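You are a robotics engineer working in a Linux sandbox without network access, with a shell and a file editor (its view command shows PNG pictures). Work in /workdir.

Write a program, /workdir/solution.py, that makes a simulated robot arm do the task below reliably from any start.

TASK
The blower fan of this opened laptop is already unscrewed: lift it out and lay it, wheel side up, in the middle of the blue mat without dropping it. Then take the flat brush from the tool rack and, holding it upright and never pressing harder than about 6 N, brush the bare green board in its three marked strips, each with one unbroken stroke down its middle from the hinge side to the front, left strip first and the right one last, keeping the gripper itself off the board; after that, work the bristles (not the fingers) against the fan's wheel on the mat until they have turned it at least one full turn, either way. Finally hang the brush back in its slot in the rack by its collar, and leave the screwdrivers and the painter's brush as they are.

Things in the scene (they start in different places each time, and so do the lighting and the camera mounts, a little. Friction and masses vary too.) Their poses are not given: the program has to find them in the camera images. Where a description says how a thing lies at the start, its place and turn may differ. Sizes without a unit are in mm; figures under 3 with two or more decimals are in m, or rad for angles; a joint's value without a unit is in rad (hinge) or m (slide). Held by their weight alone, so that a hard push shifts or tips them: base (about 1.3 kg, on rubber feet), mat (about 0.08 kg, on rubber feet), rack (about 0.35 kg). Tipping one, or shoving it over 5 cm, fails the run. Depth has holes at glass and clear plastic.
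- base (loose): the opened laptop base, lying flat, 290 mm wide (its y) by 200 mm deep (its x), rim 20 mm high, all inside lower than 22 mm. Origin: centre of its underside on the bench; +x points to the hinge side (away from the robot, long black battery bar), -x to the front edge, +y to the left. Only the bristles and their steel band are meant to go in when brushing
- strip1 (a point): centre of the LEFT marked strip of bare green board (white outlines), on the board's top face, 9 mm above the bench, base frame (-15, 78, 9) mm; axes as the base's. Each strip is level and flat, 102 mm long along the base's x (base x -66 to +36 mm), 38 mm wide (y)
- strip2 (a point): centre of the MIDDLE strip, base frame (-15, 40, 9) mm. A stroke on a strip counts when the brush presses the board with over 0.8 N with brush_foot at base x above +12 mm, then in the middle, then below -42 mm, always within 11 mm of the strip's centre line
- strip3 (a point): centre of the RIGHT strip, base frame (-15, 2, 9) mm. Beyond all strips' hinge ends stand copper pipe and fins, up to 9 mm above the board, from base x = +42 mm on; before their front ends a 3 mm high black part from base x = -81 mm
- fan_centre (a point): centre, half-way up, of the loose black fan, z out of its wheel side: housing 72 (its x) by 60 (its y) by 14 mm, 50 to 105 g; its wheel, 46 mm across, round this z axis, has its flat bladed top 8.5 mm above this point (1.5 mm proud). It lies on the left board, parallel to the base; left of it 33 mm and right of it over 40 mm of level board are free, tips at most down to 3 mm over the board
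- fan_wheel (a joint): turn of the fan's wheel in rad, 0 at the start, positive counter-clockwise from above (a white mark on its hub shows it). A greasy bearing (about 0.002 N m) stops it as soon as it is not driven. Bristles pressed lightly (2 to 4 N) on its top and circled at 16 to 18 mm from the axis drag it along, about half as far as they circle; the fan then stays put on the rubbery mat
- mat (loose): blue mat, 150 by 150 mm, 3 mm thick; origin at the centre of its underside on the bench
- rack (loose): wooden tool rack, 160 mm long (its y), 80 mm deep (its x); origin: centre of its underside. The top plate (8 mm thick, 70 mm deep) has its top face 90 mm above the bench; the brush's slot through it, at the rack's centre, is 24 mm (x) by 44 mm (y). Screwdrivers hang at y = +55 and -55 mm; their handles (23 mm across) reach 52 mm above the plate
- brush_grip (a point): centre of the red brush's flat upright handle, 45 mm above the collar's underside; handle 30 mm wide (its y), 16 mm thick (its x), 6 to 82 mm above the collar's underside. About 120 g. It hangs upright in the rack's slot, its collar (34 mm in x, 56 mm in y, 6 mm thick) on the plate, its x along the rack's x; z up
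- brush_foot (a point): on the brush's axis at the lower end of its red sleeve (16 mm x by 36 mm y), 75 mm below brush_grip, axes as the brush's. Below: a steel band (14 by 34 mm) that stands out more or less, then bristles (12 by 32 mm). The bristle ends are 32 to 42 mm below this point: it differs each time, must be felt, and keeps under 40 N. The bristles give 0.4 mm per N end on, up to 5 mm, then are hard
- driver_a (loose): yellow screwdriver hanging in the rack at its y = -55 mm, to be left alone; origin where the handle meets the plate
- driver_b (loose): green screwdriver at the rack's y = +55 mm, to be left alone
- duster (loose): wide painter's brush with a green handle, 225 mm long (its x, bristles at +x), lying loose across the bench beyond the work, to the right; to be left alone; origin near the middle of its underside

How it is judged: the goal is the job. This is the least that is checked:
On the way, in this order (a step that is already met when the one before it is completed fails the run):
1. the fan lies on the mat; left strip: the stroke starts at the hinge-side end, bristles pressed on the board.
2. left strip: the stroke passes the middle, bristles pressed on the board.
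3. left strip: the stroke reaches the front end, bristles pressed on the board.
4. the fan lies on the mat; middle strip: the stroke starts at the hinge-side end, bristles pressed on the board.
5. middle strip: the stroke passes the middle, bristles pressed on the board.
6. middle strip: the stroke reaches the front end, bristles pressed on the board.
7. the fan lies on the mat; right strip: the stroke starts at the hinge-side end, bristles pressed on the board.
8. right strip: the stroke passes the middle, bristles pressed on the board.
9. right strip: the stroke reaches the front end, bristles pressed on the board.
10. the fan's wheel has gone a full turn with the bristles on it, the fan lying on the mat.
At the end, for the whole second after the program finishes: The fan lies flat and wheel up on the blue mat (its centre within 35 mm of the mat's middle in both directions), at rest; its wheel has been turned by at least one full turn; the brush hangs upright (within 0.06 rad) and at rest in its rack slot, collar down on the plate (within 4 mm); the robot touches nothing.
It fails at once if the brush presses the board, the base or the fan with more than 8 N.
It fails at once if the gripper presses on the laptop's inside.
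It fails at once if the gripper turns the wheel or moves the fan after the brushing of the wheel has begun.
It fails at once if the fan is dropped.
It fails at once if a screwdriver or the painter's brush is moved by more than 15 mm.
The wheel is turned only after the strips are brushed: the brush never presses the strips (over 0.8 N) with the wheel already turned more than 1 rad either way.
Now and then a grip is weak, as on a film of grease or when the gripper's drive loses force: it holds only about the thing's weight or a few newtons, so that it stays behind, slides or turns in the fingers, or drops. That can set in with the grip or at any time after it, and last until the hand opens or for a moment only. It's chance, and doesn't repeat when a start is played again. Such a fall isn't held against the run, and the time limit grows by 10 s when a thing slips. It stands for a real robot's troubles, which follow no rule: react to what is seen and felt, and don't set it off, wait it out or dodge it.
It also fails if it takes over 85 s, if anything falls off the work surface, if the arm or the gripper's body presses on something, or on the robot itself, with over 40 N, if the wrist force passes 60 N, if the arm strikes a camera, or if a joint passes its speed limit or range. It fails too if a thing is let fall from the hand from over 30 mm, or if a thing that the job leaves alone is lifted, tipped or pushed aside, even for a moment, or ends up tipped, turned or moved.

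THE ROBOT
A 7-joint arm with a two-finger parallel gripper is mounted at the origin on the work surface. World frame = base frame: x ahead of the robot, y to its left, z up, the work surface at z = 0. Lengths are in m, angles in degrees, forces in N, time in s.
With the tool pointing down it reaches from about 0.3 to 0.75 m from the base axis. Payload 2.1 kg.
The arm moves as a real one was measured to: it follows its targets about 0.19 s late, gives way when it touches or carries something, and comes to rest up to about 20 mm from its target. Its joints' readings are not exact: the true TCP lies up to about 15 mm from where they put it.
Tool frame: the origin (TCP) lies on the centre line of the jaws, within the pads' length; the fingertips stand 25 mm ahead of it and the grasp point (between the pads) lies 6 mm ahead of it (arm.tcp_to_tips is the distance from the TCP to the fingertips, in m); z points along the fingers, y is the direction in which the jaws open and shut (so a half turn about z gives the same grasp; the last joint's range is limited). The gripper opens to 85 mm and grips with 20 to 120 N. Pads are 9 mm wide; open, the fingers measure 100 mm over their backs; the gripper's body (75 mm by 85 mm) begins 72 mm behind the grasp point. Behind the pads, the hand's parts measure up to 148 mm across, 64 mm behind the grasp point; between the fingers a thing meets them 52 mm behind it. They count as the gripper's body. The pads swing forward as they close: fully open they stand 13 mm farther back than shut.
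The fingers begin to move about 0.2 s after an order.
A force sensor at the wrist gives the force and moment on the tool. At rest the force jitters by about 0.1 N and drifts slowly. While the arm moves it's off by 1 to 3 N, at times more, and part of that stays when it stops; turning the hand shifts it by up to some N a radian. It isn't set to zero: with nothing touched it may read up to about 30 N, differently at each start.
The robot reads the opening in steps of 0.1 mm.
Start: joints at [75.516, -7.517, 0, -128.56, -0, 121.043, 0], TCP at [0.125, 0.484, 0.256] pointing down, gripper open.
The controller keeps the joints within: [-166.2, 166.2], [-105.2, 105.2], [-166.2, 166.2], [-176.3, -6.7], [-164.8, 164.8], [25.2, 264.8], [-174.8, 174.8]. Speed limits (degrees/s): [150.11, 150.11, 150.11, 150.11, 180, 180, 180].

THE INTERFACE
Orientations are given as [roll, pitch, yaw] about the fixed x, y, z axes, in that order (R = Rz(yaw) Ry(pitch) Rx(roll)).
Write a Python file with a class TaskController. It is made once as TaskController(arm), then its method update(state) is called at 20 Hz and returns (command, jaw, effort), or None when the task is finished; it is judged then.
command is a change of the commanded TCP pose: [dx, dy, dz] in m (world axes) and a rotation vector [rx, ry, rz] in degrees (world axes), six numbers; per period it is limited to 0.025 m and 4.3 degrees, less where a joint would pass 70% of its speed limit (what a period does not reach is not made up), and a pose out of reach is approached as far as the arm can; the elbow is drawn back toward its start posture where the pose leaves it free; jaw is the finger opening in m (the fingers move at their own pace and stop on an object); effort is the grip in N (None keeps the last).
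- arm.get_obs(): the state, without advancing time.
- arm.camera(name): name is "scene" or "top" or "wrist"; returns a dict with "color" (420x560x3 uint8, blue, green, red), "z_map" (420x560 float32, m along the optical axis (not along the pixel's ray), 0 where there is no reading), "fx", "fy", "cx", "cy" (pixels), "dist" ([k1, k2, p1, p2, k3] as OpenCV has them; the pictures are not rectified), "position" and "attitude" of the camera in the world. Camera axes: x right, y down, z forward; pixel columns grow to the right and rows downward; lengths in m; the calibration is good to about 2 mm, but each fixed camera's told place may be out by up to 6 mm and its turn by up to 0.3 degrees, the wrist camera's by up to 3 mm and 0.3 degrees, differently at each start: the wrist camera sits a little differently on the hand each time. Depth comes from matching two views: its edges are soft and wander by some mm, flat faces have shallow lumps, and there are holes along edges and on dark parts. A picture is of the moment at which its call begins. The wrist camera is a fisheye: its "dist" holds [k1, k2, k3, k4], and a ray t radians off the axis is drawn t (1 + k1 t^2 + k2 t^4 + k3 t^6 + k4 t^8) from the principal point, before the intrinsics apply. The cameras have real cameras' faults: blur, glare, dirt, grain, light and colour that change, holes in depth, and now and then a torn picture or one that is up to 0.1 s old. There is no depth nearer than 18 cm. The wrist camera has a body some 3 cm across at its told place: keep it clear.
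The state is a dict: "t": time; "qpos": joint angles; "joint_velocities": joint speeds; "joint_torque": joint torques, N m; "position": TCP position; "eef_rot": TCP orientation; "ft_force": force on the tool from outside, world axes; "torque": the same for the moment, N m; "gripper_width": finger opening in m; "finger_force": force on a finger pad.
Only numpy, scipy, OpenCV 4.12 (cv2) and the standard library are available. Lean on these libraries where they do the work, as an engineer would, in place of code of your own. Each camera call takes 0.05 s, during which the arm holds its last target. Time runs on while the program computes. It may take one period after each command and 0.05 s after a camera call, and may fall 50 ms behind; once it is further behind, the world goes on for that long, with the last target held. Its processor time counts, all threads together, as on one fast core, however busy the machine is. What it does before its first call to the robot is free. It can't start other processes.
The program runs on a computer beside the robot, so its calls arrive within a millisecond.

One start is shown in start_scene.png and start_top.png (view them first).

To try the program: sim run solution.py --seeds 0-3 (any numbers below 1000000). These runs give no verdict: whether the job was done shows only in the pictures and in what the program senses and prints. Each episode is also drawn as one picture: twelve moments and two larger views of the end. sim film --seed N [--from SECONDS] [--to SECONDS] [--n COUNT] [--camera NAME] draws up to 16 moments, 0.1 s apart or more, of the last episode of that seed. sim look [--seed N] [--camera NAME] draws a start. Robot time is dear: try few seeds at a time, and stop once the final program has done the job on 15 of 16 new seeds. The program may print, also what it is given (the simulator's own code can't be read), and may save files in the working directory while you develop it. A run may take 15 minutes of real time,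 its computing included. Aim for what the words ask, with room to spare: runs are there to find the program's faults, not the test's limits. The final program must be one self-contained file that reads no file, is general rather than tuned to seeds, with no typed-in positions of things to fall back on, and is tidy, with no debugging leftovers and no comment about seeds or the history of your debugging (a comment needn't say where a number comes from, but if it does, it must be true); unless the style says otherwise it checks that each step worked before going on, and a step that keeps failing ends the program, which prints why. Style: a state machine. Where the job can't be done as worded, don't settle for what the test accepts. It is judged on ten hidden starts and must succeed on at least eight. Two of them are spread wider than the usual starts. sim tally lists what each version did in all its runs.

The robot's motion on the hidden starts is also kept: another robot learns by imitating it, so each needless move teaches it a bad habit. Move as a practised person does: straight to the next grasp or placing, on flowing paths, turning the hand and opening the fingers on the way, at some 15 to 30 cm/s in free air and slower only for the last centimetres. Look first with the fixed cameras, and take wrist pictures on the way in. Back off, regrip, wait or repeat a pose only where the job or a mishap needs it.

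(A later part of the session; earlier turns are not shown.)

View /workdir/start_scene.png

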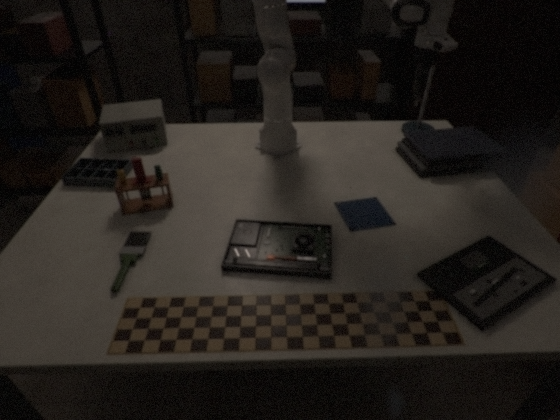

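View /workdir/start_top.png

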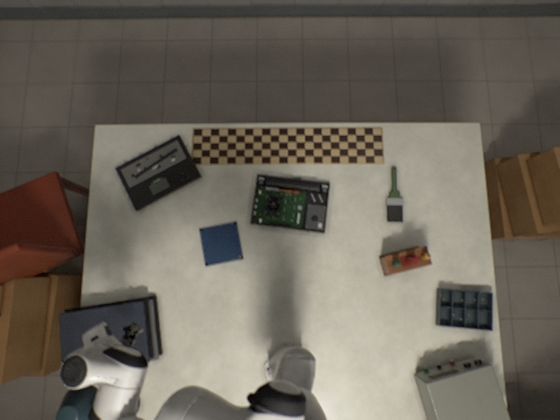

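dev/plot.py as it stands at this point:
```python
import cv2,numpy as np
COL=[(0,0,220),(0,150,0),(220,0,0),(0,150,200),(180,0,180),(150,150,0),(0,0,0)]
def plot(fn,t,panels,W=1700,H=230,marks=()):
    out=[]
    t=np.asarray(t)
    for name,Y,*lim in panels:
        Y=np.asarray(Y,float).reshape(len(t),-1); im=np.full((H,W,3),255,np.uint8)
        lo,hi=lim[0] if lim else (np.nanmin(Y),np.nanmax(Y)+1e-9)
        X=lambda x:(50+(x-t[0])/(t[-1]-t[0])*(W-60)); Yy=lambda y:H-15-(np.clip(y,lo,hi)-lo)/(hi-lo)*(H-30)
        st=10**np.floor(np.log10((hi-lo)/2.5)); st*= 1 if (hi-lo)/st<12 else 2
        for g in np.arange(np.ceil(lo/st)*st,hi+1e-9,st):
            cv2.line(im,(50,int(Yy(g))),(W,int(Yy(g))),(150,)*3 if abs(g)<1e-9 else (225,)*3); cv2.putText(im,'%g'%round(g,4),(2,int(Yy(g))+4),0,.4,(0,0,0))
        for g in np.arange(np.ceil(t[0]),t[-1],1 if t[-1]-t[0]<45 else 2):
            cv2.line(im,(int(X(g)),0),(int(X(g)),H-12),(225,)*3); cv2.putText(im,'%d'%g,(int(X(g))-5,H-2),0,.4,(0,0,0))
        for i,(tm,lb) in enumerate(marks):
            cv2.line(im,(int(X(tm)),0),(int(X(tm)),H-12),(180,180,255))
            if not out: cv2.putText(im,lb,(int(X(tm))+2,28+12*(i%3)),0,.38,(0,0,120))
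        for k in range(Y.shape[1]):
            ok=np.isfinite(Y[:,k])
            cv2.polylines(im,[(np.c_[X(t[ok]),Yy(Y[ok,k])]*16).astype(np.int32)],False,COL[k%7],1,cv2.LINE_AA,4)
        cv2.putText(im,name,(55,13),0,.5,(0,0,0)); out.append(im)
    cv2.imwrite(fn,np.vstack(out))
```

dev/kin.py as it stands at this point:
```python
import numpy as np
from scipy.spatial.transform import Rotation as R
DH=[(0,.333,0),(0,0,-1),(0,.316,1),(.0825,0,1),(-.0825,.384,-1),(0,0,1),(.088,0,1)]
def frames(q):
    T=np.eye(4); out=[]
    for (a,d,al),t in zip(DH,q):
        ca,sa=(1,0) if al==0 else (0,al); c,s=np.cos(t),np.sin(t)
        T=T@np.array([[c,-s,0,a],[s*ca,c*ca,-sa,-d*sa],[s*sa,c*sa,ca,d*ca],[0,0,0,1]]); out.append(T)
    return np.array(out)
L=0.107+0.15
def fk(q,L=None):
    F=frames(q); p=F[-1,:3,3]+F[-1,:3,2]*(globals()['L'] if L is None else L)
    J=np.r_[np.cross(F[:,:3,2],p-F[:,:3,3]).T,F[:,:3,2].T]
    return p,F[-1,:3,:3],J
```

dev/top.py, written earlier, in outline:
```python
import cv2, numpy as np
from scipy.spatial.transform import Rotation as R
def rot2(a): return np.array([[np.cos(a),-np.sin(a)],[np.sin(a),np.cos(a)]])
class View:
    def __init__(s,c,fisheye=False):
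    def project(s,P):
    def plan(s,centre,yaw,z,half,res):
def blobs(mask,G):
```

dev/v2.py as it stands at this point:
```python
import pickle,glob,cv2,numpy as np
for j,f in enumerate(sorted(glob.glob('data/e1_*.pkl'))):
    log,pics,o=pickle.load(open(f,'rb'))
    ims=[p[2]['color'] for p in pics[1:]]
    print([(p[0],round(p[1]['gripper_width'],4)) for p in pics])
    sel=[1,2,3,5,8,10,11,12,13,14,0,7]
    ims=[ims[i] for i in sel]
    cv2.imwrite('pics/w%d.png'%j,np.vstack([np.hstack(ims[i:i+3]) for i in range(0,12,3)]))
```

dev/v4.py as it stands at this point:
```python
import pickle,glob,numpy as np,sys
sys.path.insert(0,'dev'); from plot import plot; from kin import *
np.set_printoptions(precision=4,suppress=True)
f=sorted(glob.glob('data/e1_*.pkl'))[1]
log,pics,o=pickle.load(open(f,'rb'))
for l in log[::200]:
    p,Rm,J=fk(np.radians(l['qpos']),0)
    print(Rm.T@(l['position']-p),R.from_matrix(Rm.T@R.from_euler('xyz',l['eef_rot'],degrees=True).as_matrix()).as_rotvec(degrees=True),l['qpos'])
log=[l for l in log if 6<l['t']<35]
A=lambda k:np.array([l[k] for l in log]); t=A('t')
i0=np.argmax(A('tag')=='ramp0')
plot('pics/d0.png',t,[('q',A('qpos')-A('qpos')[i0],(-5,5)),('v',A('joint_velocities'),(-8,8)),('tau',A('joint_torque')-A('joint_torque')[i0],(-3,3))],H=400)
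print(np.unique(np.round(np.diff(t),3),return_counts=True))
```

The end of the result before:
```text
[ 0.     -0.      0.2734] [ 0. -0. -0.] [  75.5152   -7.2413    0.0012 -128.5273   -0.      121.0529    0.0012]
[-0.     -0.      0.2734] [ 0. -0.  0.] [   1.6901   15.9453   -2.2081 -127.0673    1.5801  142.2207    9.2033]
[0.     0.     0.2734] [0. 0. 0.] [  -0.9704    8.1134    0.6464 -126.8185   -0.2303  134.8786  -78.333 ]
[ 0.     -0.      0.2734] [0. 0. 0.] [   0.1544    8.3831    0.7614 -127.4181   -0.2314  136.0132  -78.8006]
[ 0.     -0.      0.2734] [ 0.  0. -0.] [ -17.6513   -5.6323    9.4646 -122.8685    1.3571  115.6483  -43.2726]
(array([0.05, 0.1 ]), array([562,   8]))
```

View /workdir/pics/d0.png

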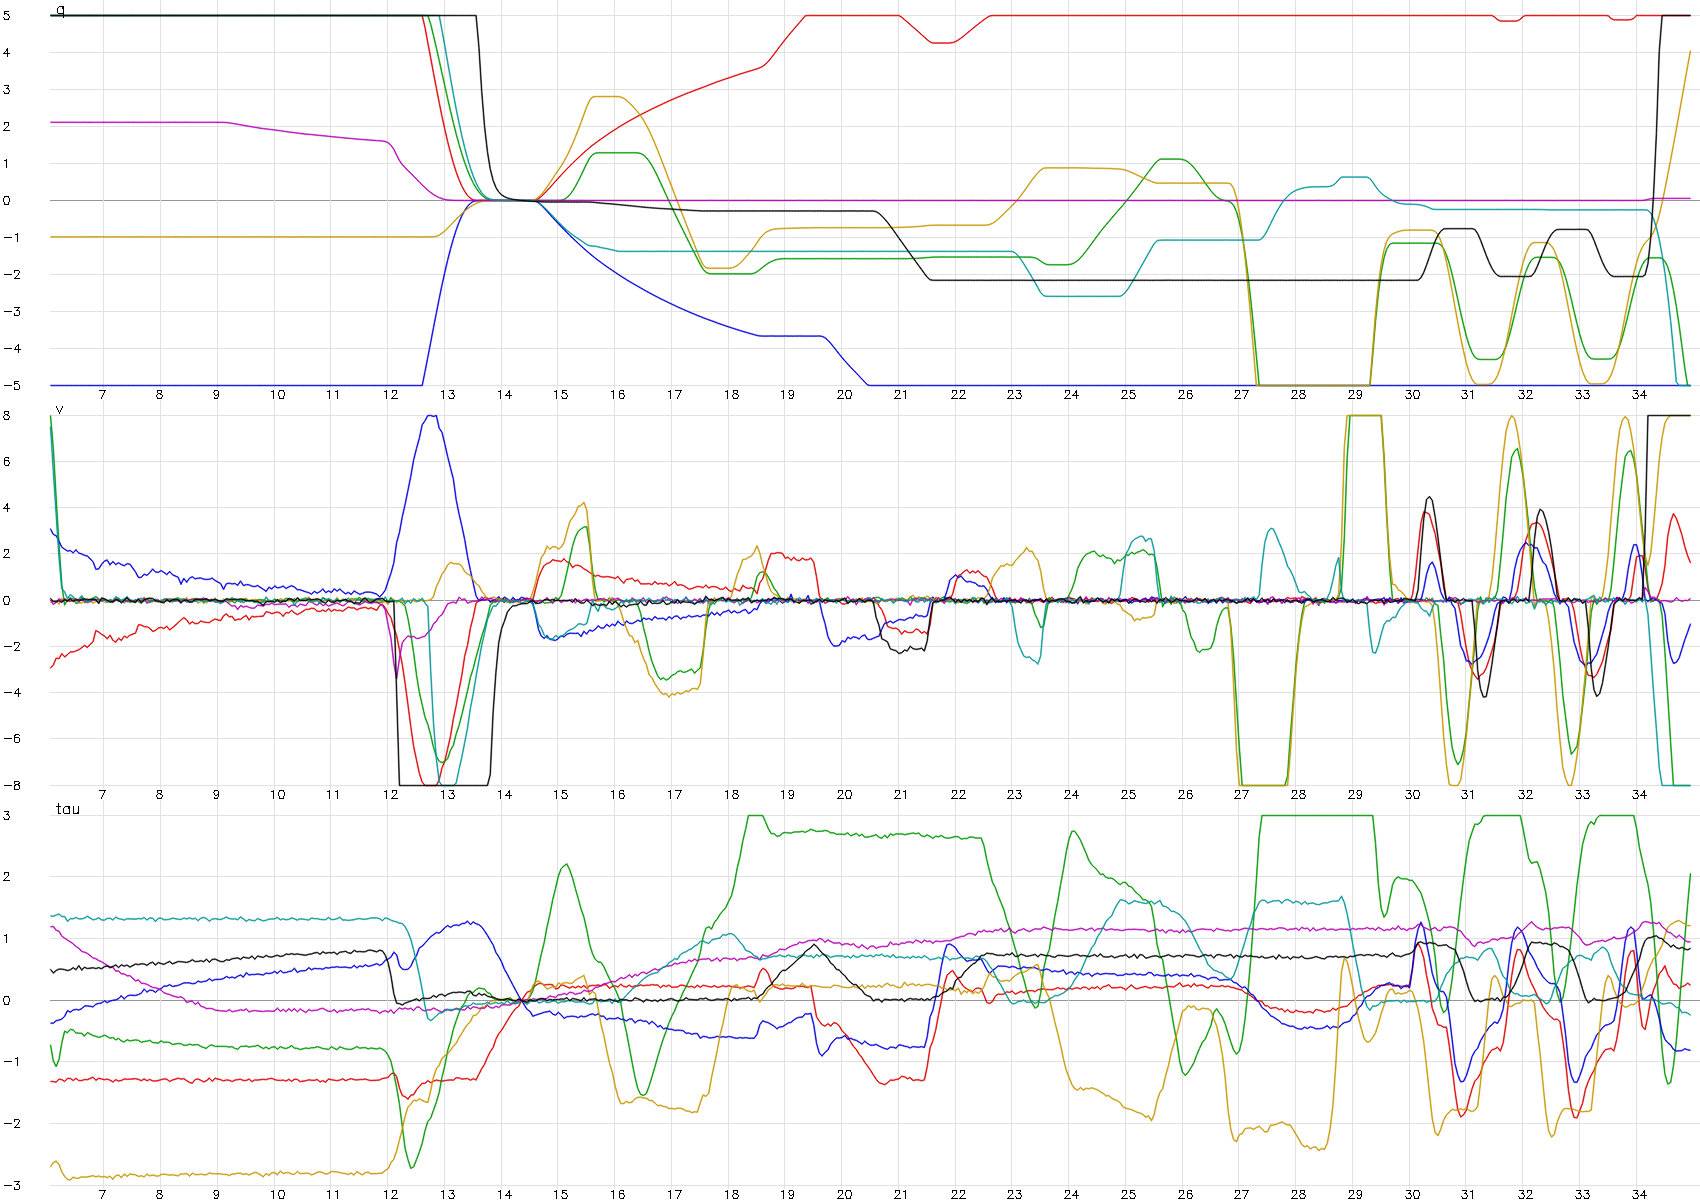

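```bash
cd /workdir; sed -i 's/^L=.*/L=0.2734/' dev/kin.py; cat >> dev/kin.py <<'E'
MASS=np.array([2.92747,2.93554,2.2449,2.6156,2.32712,1.81704,0.627143,1.1])
COM=np.array([(0,-.0181,-.0386),(.0032,-.0743,.0088),(.0407,-.0048,-.029),(-.0459,.063,-.0085),(-.0016,.0293,-.0973),(.0597,-.041,-.0102),(.0045,.0086,-.0162),(0,0,.165)])
INE=np.array([.017,.036,.021,.035,.038,.012,.0002,.003])
def mass(q):
    F=frames(q); M=np.zeros((7,7)); g=np.zeros(7)
    for i in range(8):
        k=min(i,6); c=F[k,:3,3]+F[k,:3,:3]@COM[i]
        Jv=np.cross(F[:,:3,2],c-F[:,:3,3]).T; Jw=F[:,:3,2].T.copy(); Jv[:,k+1:]=0; Jw[:,k+1:]=0
        M+=MASS[i]*Jv.T@Jv+INE[i]*Jw.T@Jw; g+=MASS[i]*9.81*Jv[2]
    return M,g
def greg(q):
    F=frames(q); cols=[]
    for k in range(1,7):
        Z=F[:,:3,2].copy(); Z[k+1:]=0
        cols.append(np.cross(Z,F[k,:3,3]-F[:,:3,3])[:,2])
        for a in range(3): cols.append(np.cross(Z,F[k,:3,a])[:,2])
    return np.array(cols).T*9.81
Q0=np.radians([75.516,-7.517,0,-128.56,0,121.043,0])
def ik(q,p,Rm,al):
    for it in range(3):
        pp,RR,J=fk(q); e=np.r_[p-pp,R.from_matrix(Rm@RR.T).as_rotvec()]
        Jp=np.linalg.pinv(J); q=q+Jp@e
        if it==0: q=q+al*(np.eye(7)-Jp@J)@(Q0-q)
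    return q
E
cat > dev/id.py <<'E'
import pickle,glob,numpy as np,sys
sys.path.insert(0,'dev'); from plot import plot; from kin import *
np.set_printoptions(precision=3,suppress=True,linewidth=150)
D=[]
for f in sorted(glob.glob('data/e1_*.pkl')):
    log=[l for l in pickle.load(open(f,'rb'))[0] if l['t']<34]
    A=lambda k:np.array([l[k] for l in log])
    d=dict(t=A('t'),q=np.radians(A('qpos')),v=np.radians(A('joint_velocities')),tau=A('joint_torque'),cp=A('cp'),cr=A('cr'))
    d['a']=np.gradient(d['v'],d['t'],axis=0)
    mg=[mass(q) for q in d['q']]; d['M']=np.array([m[0] for m in mg]); d['g']=np.array([m[1] for m in mg]); d['G']=np.array([greg(q) for q in d['q']])
    d['J']=np.array([fk(q)[2] for q in d['q']]); D.append(d)
# link side
for d in D:
    rows=[];y=[]
    for i in range(len(d['t'])):
        for j in range(7):
            if .01<abs(d['v'][i,j]) and d['t'][i]>2.6:
                e=np.eye(7)[j]; rows.append(np.r_[e*np.sign(d['v'][i,j]),e*d['v'][i,j],e*d['a'][i,j],d['G'][i,j]]); y.append(d['tau'][i,j]-d['g'][i,j]-d['M'][i,j]@d['a'][i])
    X=np.array(rows);y=np.array(y); w=np.linalg.solve(X.T@X+1e-3*np.eye(X.shape[1]),X.T@y)
    print('fc',w[:7],'fv',w[7:14],'arm',w[14:21],'res',np.std(y-X@w)); d['gg']=d['g']+d['G']@w[21:]
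for al in (.01,.02,.03,.05):
    for d in D:
        q=d['q'][0]; qd=[]
        for p,r in zip(d['cp'],d['cr']): q=ik(q,p,R.from_rotvec(r).as_matrix(),al); qd.append(q)
        d['qd']=np.array(qd)
    print(al,[np.degrees(d['qd']-d['q'])[[70,150,230,400,500],2] for d in D])
pickle.dump(D,open('data/D.pkl','wb'))
E
python3 dev/id.py
```

```text
fc [0.773 1.195 0.723 0.953 0.669 0.838 0.459] fv [-0.574 -0.086 -0.631 -0.184  0.784 -0.127 -0.058] arm [0.069 0.232 0.106 0.088 0.126 0.063 0.027] res 0.05575922339214449
fc [0.78  1.166 0.723 0.951 0.663 0.852 0.46 ] fv [-1.451  0.011 -0.592 -0.238  0.337 -0.099 -0.059] arm [0.134 0.204 0.027 0.091 0.085 0.062 0.029] res 0.07683123480809914
0.01 [array([-13.487, -19.966, -21.023, -17.016, -16.722]), array([-19.2  , -28.137, -30.018, -28.443, -28.049])]
0.02 [array([-13.435, -19.638, -20.798, -17.59 , -16.788]), array([-19.234, -27.796, -29.772, -29.177, -28.074])]
0.03 [array([-13.395, -19.473, -20.751, -17.661, -16.611]), array([-19.286, -27.604, -29.718, -29.269, -27.86 ])]
0.05 [array([-13.34 , -19.337, -20.74 , -17.628, -16.278]), array([-19.38 , -27.432, -29.706, -29.206, -27.479])]
```

```bash
cd /workdir; cat > dev/id2.py <<'E'
import pickle,glob,numpy as np,sys
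sys.path.insert(0,'dev'); from plot import plot; from kin import *
np.set_printoptions(precision=3,suppress=True,linewidth=150)
D=pickle.load(open('data/D.pkl','rb'))
def ik(q,p,Rm,al,W):
    for it in range(2):
        pp,RR,J=fk(q); e=np.r_[p-pp,R.from_matrix(Rm@RR.T).as_rotvec()]
        Jp=np.linalg.pinv(J); q=q+Jp@e
        if it==0: q=q+al*(np.eye(7)-Jp@J)@(W*(Q0-q))
    return q
for W in ([0,0,1,0,0,0,0],[0,1,1,1,1,1,0],[0,0,1,0,1,0,0]):
  for al in (.02,.04,.05,.06,.1):
    o=[]
    for d in D:
        q=d['q'][0]; qd=[]
        for p,r in zip(d['cp'],d['cr']): q=ik(q,p,R.from_rotvec(r).as_matrix(),al,np.array(W)); qd.append(q)
        d['qd']=np.array(qd); o.append(np.degrees(d['qd']-d['q'])[[70,110,150,230,300,400,500],2])
    print(W,al,*o)
print([np.degrees(d['q'])[[70,110,150,230,300,400,500],2] for d in D])
E
python3 dev/id2.py
```

```text
[0, 0, 1, 0, 0, 0, 0] 0.02 [-3.441 -4.202 -4.133 -1.913 -0.587  0.51   0.184] [-5.438 -6.275 -6.099 -3.184 -1.744  0.007 -0.003]
[0, 0, 1, 0, 0, 0, 0] 0.04 [ 2.863  1.871  1.032  1.281 -1.406 -0.726 -0.362] [ 3.273  2.297  1.19   1.269 -1.496 -0.653 -0.305]
[0, 0, 1, 0, 0, 0, 0] 0.05 [ 5.06   3.442  2.042  1.628 -2.182 -1.01  -0.414] [ 6.342  4.533  2.615  1.746 -2.11  -0.883 -0.345]
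[0, 0, 1, 0, 0, 0, 0] 0.06 [ 6.797  4.467  2.597  1.76  -2.825 -1.149 -0.431] [ 8.783  5.997  3.396  1.927 -2.647 -0.999 -0.361]
[0, 0, 1, 0, 0, 0, 0] 0.1 [10.804  6.041  3.211  1.825 -4.204 -1.252 -0.451] [14.487  8.256  4.256  2.021 -3.825 -1.086 -0.383]
[0, 1, 1, 1, 1, 1, 0] 0.02 [-3.156 -3.386 -2.766 -0.545 -0.255  0.395  0.074] [-4.925 -5.358 -4.55  -1.63  -1.067  0.164  0.027]
[0, 1, 1, 1, 1, 1, 0] 0.04 [ 3.198  2.521  1.772  1.616 -1.929 -0.917 -0.399] [ 3.865  3.012  2.023  1.654 -1.726 -0.745 -0.323]
[0, 1, 1, 1, 1, 1, 0] 0.05 [ 5.385  3.959  2.527  1.771 -2.731 -1.124 -0.428] [ 6.906  5.099  3.162  1.914 -2.399 -0.943 -0.353]
[0, 1, 1, 1, 1, 1, 0] 0.06 [ 7.101  4.864  2.903  1.815 -3.327 -1.211 -0.439] [ 9.301  6.429  3.742  1.995 -2.926 -1.033 -0.365]
[0, 1, 1, 1, 1, 1, 0] 0.1 [10.995  6.152  3.249  1.812 -4.449 -1.247 -0.454] [14.787  8.376  4.301  2.012 -3.969 -1.083 -0.385]
[0, 0, 1, 0, 1, 0, 0] 0.02 [-3.297 -3.722 -3.196 -0.901 -0.265  0.492  0.136] [-5.075 -5.686 -4.992 -2.01  -1.192  0.162  0.038]
[0, 0, 1, 0, 1, 0, 0] 0.04 [ 3.032  2.258  1.555  1.543 -1.708 -0.843 -0.386] [ 3.697  2.76   1.798  1.571 -1.611 -0.704 -0.315]
[0, 0, 1, 0, 1, 0, 0] 0.05 [ 5.223  3.752  2.39   1.743 -2.516 -1.082 -0.423] [ 6.747  4.901  3.018  1.88  -2.277 -0.918 -0.35 ]
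[0, 0, 1, 0, 1, 0, 0] 0.06 [ 6.949  4.706  2.82   1.805 -3.137 -1.189 -0.436] [ 9.156  6.279  3.654  1.982 -2.814 -1.019 -0.364]
[0, 0, 1, 0, 1, 0, 0] 0.1 [10.897  6.11   3.24   1.814 -4.362 -1.249 -0.453] [14.703  8.335  4.291  2.014 -3.914 -1.085 -0.384]
[array([-13.471,  -6.387,  -3.271,  -1.343,   4.822,   0.883,   0.461]), array([-18.379,  -8.756,  -4.34 ,  -1.583,   4.382,   0.646,   0.394])]
```

```bash
cd /workdir; cat > dev/id3.py <<'E'
import pickle,glob,numpy as np,sys
sys.path.insert(0,'dev'); from plot import plot; from kin import *
from scipy.optimize import least_squares
np.set_printoptions(precision=3,suppress=True,linewidth=150)
D=pickle.load(open('data/D.pkl','rb'))
def ik(q,p,Rm,al,W):
    for it in range(2):
        pp,RR,J=fk(q); e=np.r_[p-pp,R.from_matrix(Rm@RR.T).as_rotvec()]
        Jp=np.linalg.pinv(J); q=q+Jp@e
        if it==0: q=q+al*(np.eye(7)-Jp@J)@(W*(Q0-q))
    return q
for d in D:
    q=d['q'][0]; qd=[]
    for p,r in zip(d['cp'],d['cr']): q=ik(q,p,R.from_rotvec(r).as_matrix(),.032,np.eye(7)[2]); qd.append(q)
    d['qd']=np.array(qd); d['n']=np.array([np.linalg.svd(J)[2][-1] for J in d['J']])
    d['z']=np.array([fk(q)[1][:,2] for q in d['q']])
def res(x,ret=False):
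    Kq,Dq,kx,kr,dx,dr,de,off=x[:7],x[7:14],*x[14:20]; out=[]
    for d in D:
        s=d['t']>3.
        qd=np.array([np.interp(d['t']-de,d['t'],d['qd'][:,j]) for j in range(7)]).T
        J=d['J'].copy(); J[:,:3]+=np.cross(J[:,3:],-off*d['z'][:,:,None],axis=1)
        K=np.diag(Kq)+np.einsum('nij,i,nik->njk',J,np.repeat([kx,kr],3),J); B=np.diag(Dq)+np.einsum('nij,i,nik->njk',J,np.repeat([dx,dr],3),J)
        r=np.einsum('njk,nk->nj',K,qd-d['q'])-np.einsum('njk,nk->nj',B,d['v'])-(d['tau']-d['g']-d['G']@x[20:])
        n=np.einsum('njk,nk->nj',K,d['n']); r-=n*((r*n).sum(1)/(n*n).sum(1))[:,None]
        out.append(r[s])
    if ret: return out
    return np.r_[np.concatenate(out).ravel(),x[20:]*1]
x0=np.r_[40,30,50,25,35,25,10,4,6,5,5,3,2,1,400,15,37,2,.08,.16,np.zeros(24)]
r=least_squares(res,x0,loss='soft_l1',f_scale=.1,x_scale='jac'); print(r.x[:7],r.x[7:14],r.x[14:20],r.x[20:],np.std(r.fun))
o=res(r.x,True); plot('pics/d0.png',D[0]['t'][D[0]['t']>3],[('r',o[0])],H=400)
np.save('data/x.npy',r.x)
E
python3 dev/id3.py
```

```text
[22.37  29.549 38.209 27.034 29.628 23.967  6.725] [1.929 6.928 2.685 6.028 3.677 1.53  0.401] [389.892  15.697  33.79    2.168   0.123   0.176] [ 0.     0.422 -0.005  0.     0.002 -0.404 -0.024  0.005 -0.006  0.222  0.013  0.024 -0.009 -0.155  0.005  0.013 -0.009 -0.036  0.096 -0.005 -0.012
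  0.025  0.011 -0.096] 0.06155930349062963
```

```bash
cd /workdir; cat > dev/v5.py <<'E'
import pickle,glob,cv2,numpy as np,sys
sys.path.insert(0,'dev'); from top import *
rows=[];r2=[]
for j,f in enumerate(sorted(glob.glob('data/e1_*.pkl'))):
    log,pics,o=pickle.load(open(f,'rb')); b=o['base'][0]
    v=View(pics[3][2],True)
    c=b[:2]+rot2(b[2])@[-.015,.045]
    im,h,G=v.plan(c,b[2],.009,(.09,.11),.0003)
    rows.append(np.hstack([im,cv2.applyColorMap(np.clip(np.nan_to_num(h+.01)/.05*255,0,255).astype(np.uint8),cv2.COLORMAP_TURBO)]))
    c=pics[14][2]
    r2.append(np.hstack([cv2.resize(c['color'][40:320,150:350],None,fx=3,fy=3,interpolation=cv2.INTER_CUBIC),cv2.resize(cv2.applyColorMap(np.clip((c['z_map'][40:320,150:350]-.15)/.25*255,0,255).astype(np.uint8),cv2.COLORMAP_TURBO),None,fx=3,fy=3),cv2.resize(pics[4][2]['color'][170:380,160:310],None,fx=4,fy=4,interpolation=cv2.INTER_CUBIC)]))
cv2.imwrite('pics/a.png',np.vstack(rows));cv2.imwrite('pics/b.png',np.vstack(r2))
E
python3 dev/v5.py
```

View /workdir/pics/a.png

View /workdir/pics/b.png

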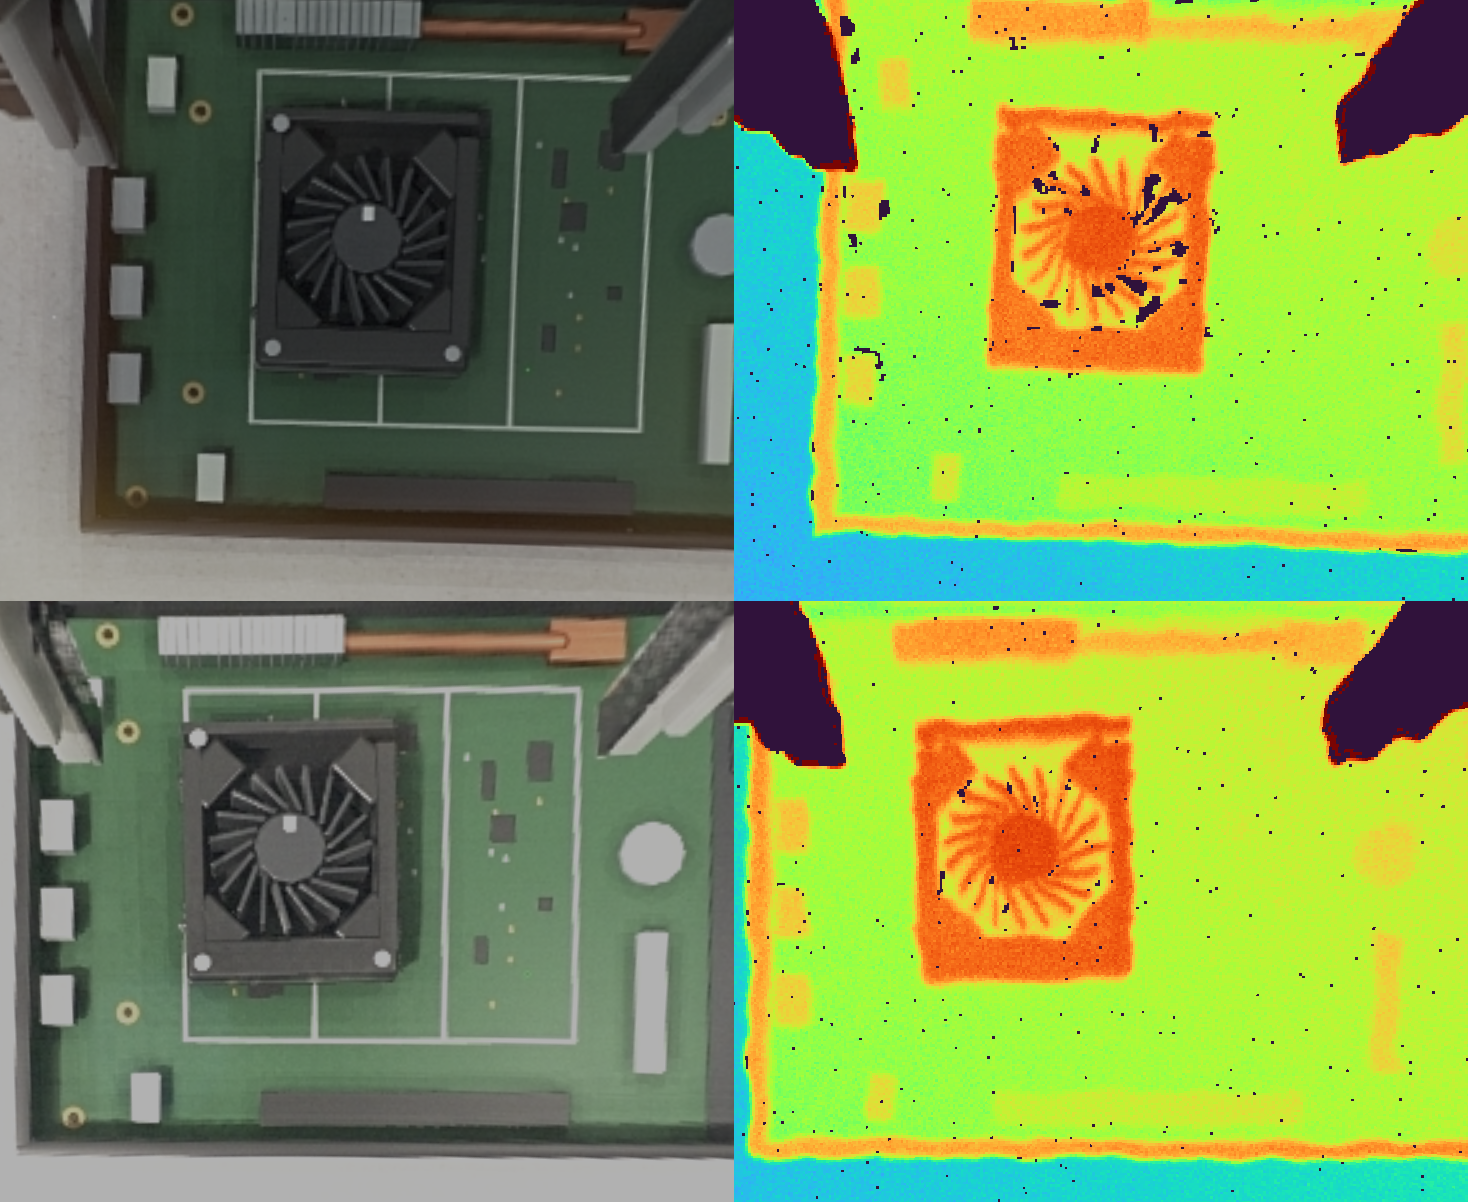

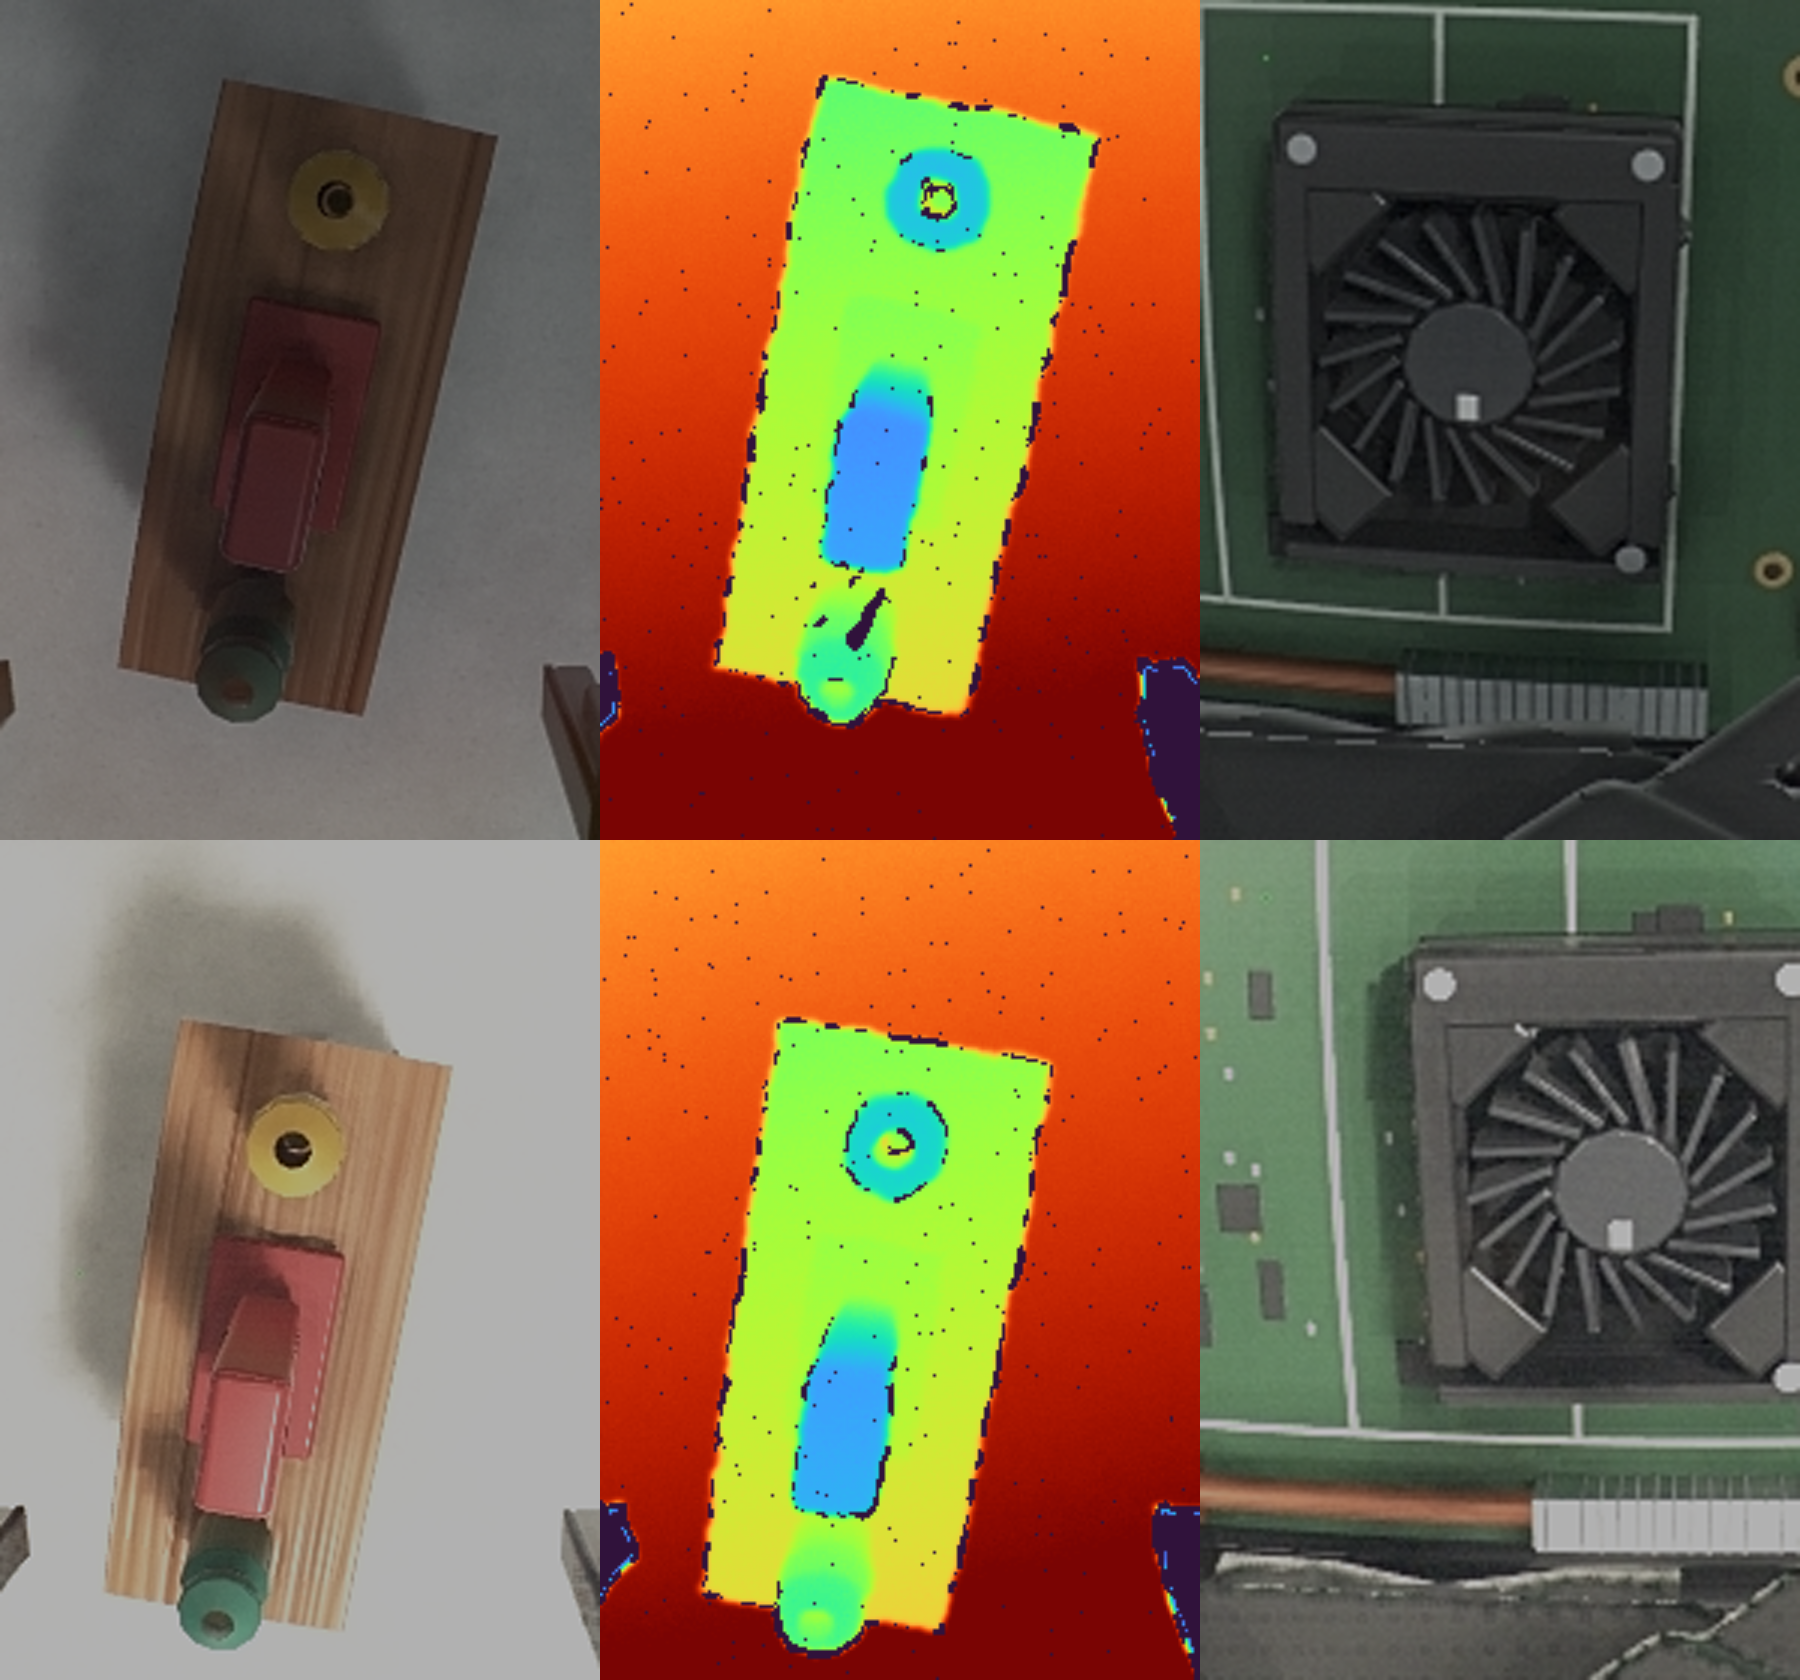

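```bash
cd /workdir; cat > dev/v6.py <<'E'
import pickle,glob,cv2,numpy as np,sys
sys.path.insert(0,'dev'); from top import *
cs=[(d['st'],d['wrist']) for d in (pickle.load(open(f,'rb')) for f in sorted(glob.glob('data/cap_*.pkl')))]
for f in sorted(glob.glob('data/e1_*.pkl')):
    p=pickle.load(open(f,'rb'))[1]; cs+=[p[13][1:],p[2][1:]]
out=[]
for st,c in cs:
    v=View(c,True); Rt=R.from_euler('xyz',st['eef_rot'],degrees=True).as_matrix()
    print(Rt.T@(v.p-st['position']),R.from_matrix(Rt.T@v.R).as_euler('xyz',degrees=True))
    P=np.array([[x,y*.0425,.012] for y in(1,-1) for x in(-.0045,.0045,-.011)])@Rt.T+st['position']
    uv,_=v.project(P); im=cv2.resize(c['color'],None,fx=4,fy=4,interpolation=cv2.INTER_CUBIC)
    for u in uv: cv2.circle(im,tuple(((u+.5)*4-.5).astype(int)),2,(0,0,255),-1)
    out.append(np.hstack([im[245*4:345*4,105*4:175*4],im[245*4:345*4,320*4:390*4]]))
print(uv)
cv2.imwrite('pics/a.png',np.vstack([np.hstack(out[i:i+3]) for i in range(0,12,3)]))
E
python3 dev/v6.py
```

View /workdir/pics/a.png

```text
[-0.06552221 -0.01670379 -0.14636028] [-1.36829571e+01  1.80534050e-02 -8.99619369e+01]
[-0.06552565 -0.01670643 -0.14636503] [-1.36822553e+01  1.68372747e-02 -8.99622007e+01]
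[-0.06552383 -0.0167073  -0.14636956] [-1.36824075e+01  1.77385546e-02 -8.99608507e+01]
[-0.06552751 -0.01670018 -0.14636683] [-1.36813071e+01  1.85005856e-02 -8.99595524e+01]
[-0.06552784 -0.01670356 -0.14636158] [-1.36816928e+01  1.76399551e-02 -8.99595951e+01]
[-0.06551683 -0.01670791 -0.14636922] [-1.36835849e+01  1.74945071e-02 -8.99594736e+01]
[-0.06551802 -0.01671047 -0.1463748 ] [-1.36844507e+01  1.75840449e-02 -8.99617279e+01]
[-0.06552513 -0.01671491 -0.14636081] [-1.36807783e+01  1.86529166e-02 -8.99612493e+01]
[-0.0655294  -0.01671268 -0.14637469] [-1.36813320e+01  1.73059181e-02 -8.99615976e+01]
[-0.06552855 -0.01671932 -0.1463459 ] [-1.36792794e+01  1.78561916e-02 -8.99623910e+01]
[-0.0655246  -0.01670645 -0.14638336] [-1.36831127e+01  1.51210642e-02 -8.99605809e+01]
[-0.06552531 -0.01671531 -0.146375  ] [-1.36833467e+01  1.81613358e-02 -8.99631478e+01]
[[156.17583541 255.00676582]
 [158.18499387 272.17045179]
 [154.80453042 242.2232416 ]
 [334.91720349 256.36259552]
 [333.96994506 274.014515  ]
 [335.56390994 243.18703823]]
```

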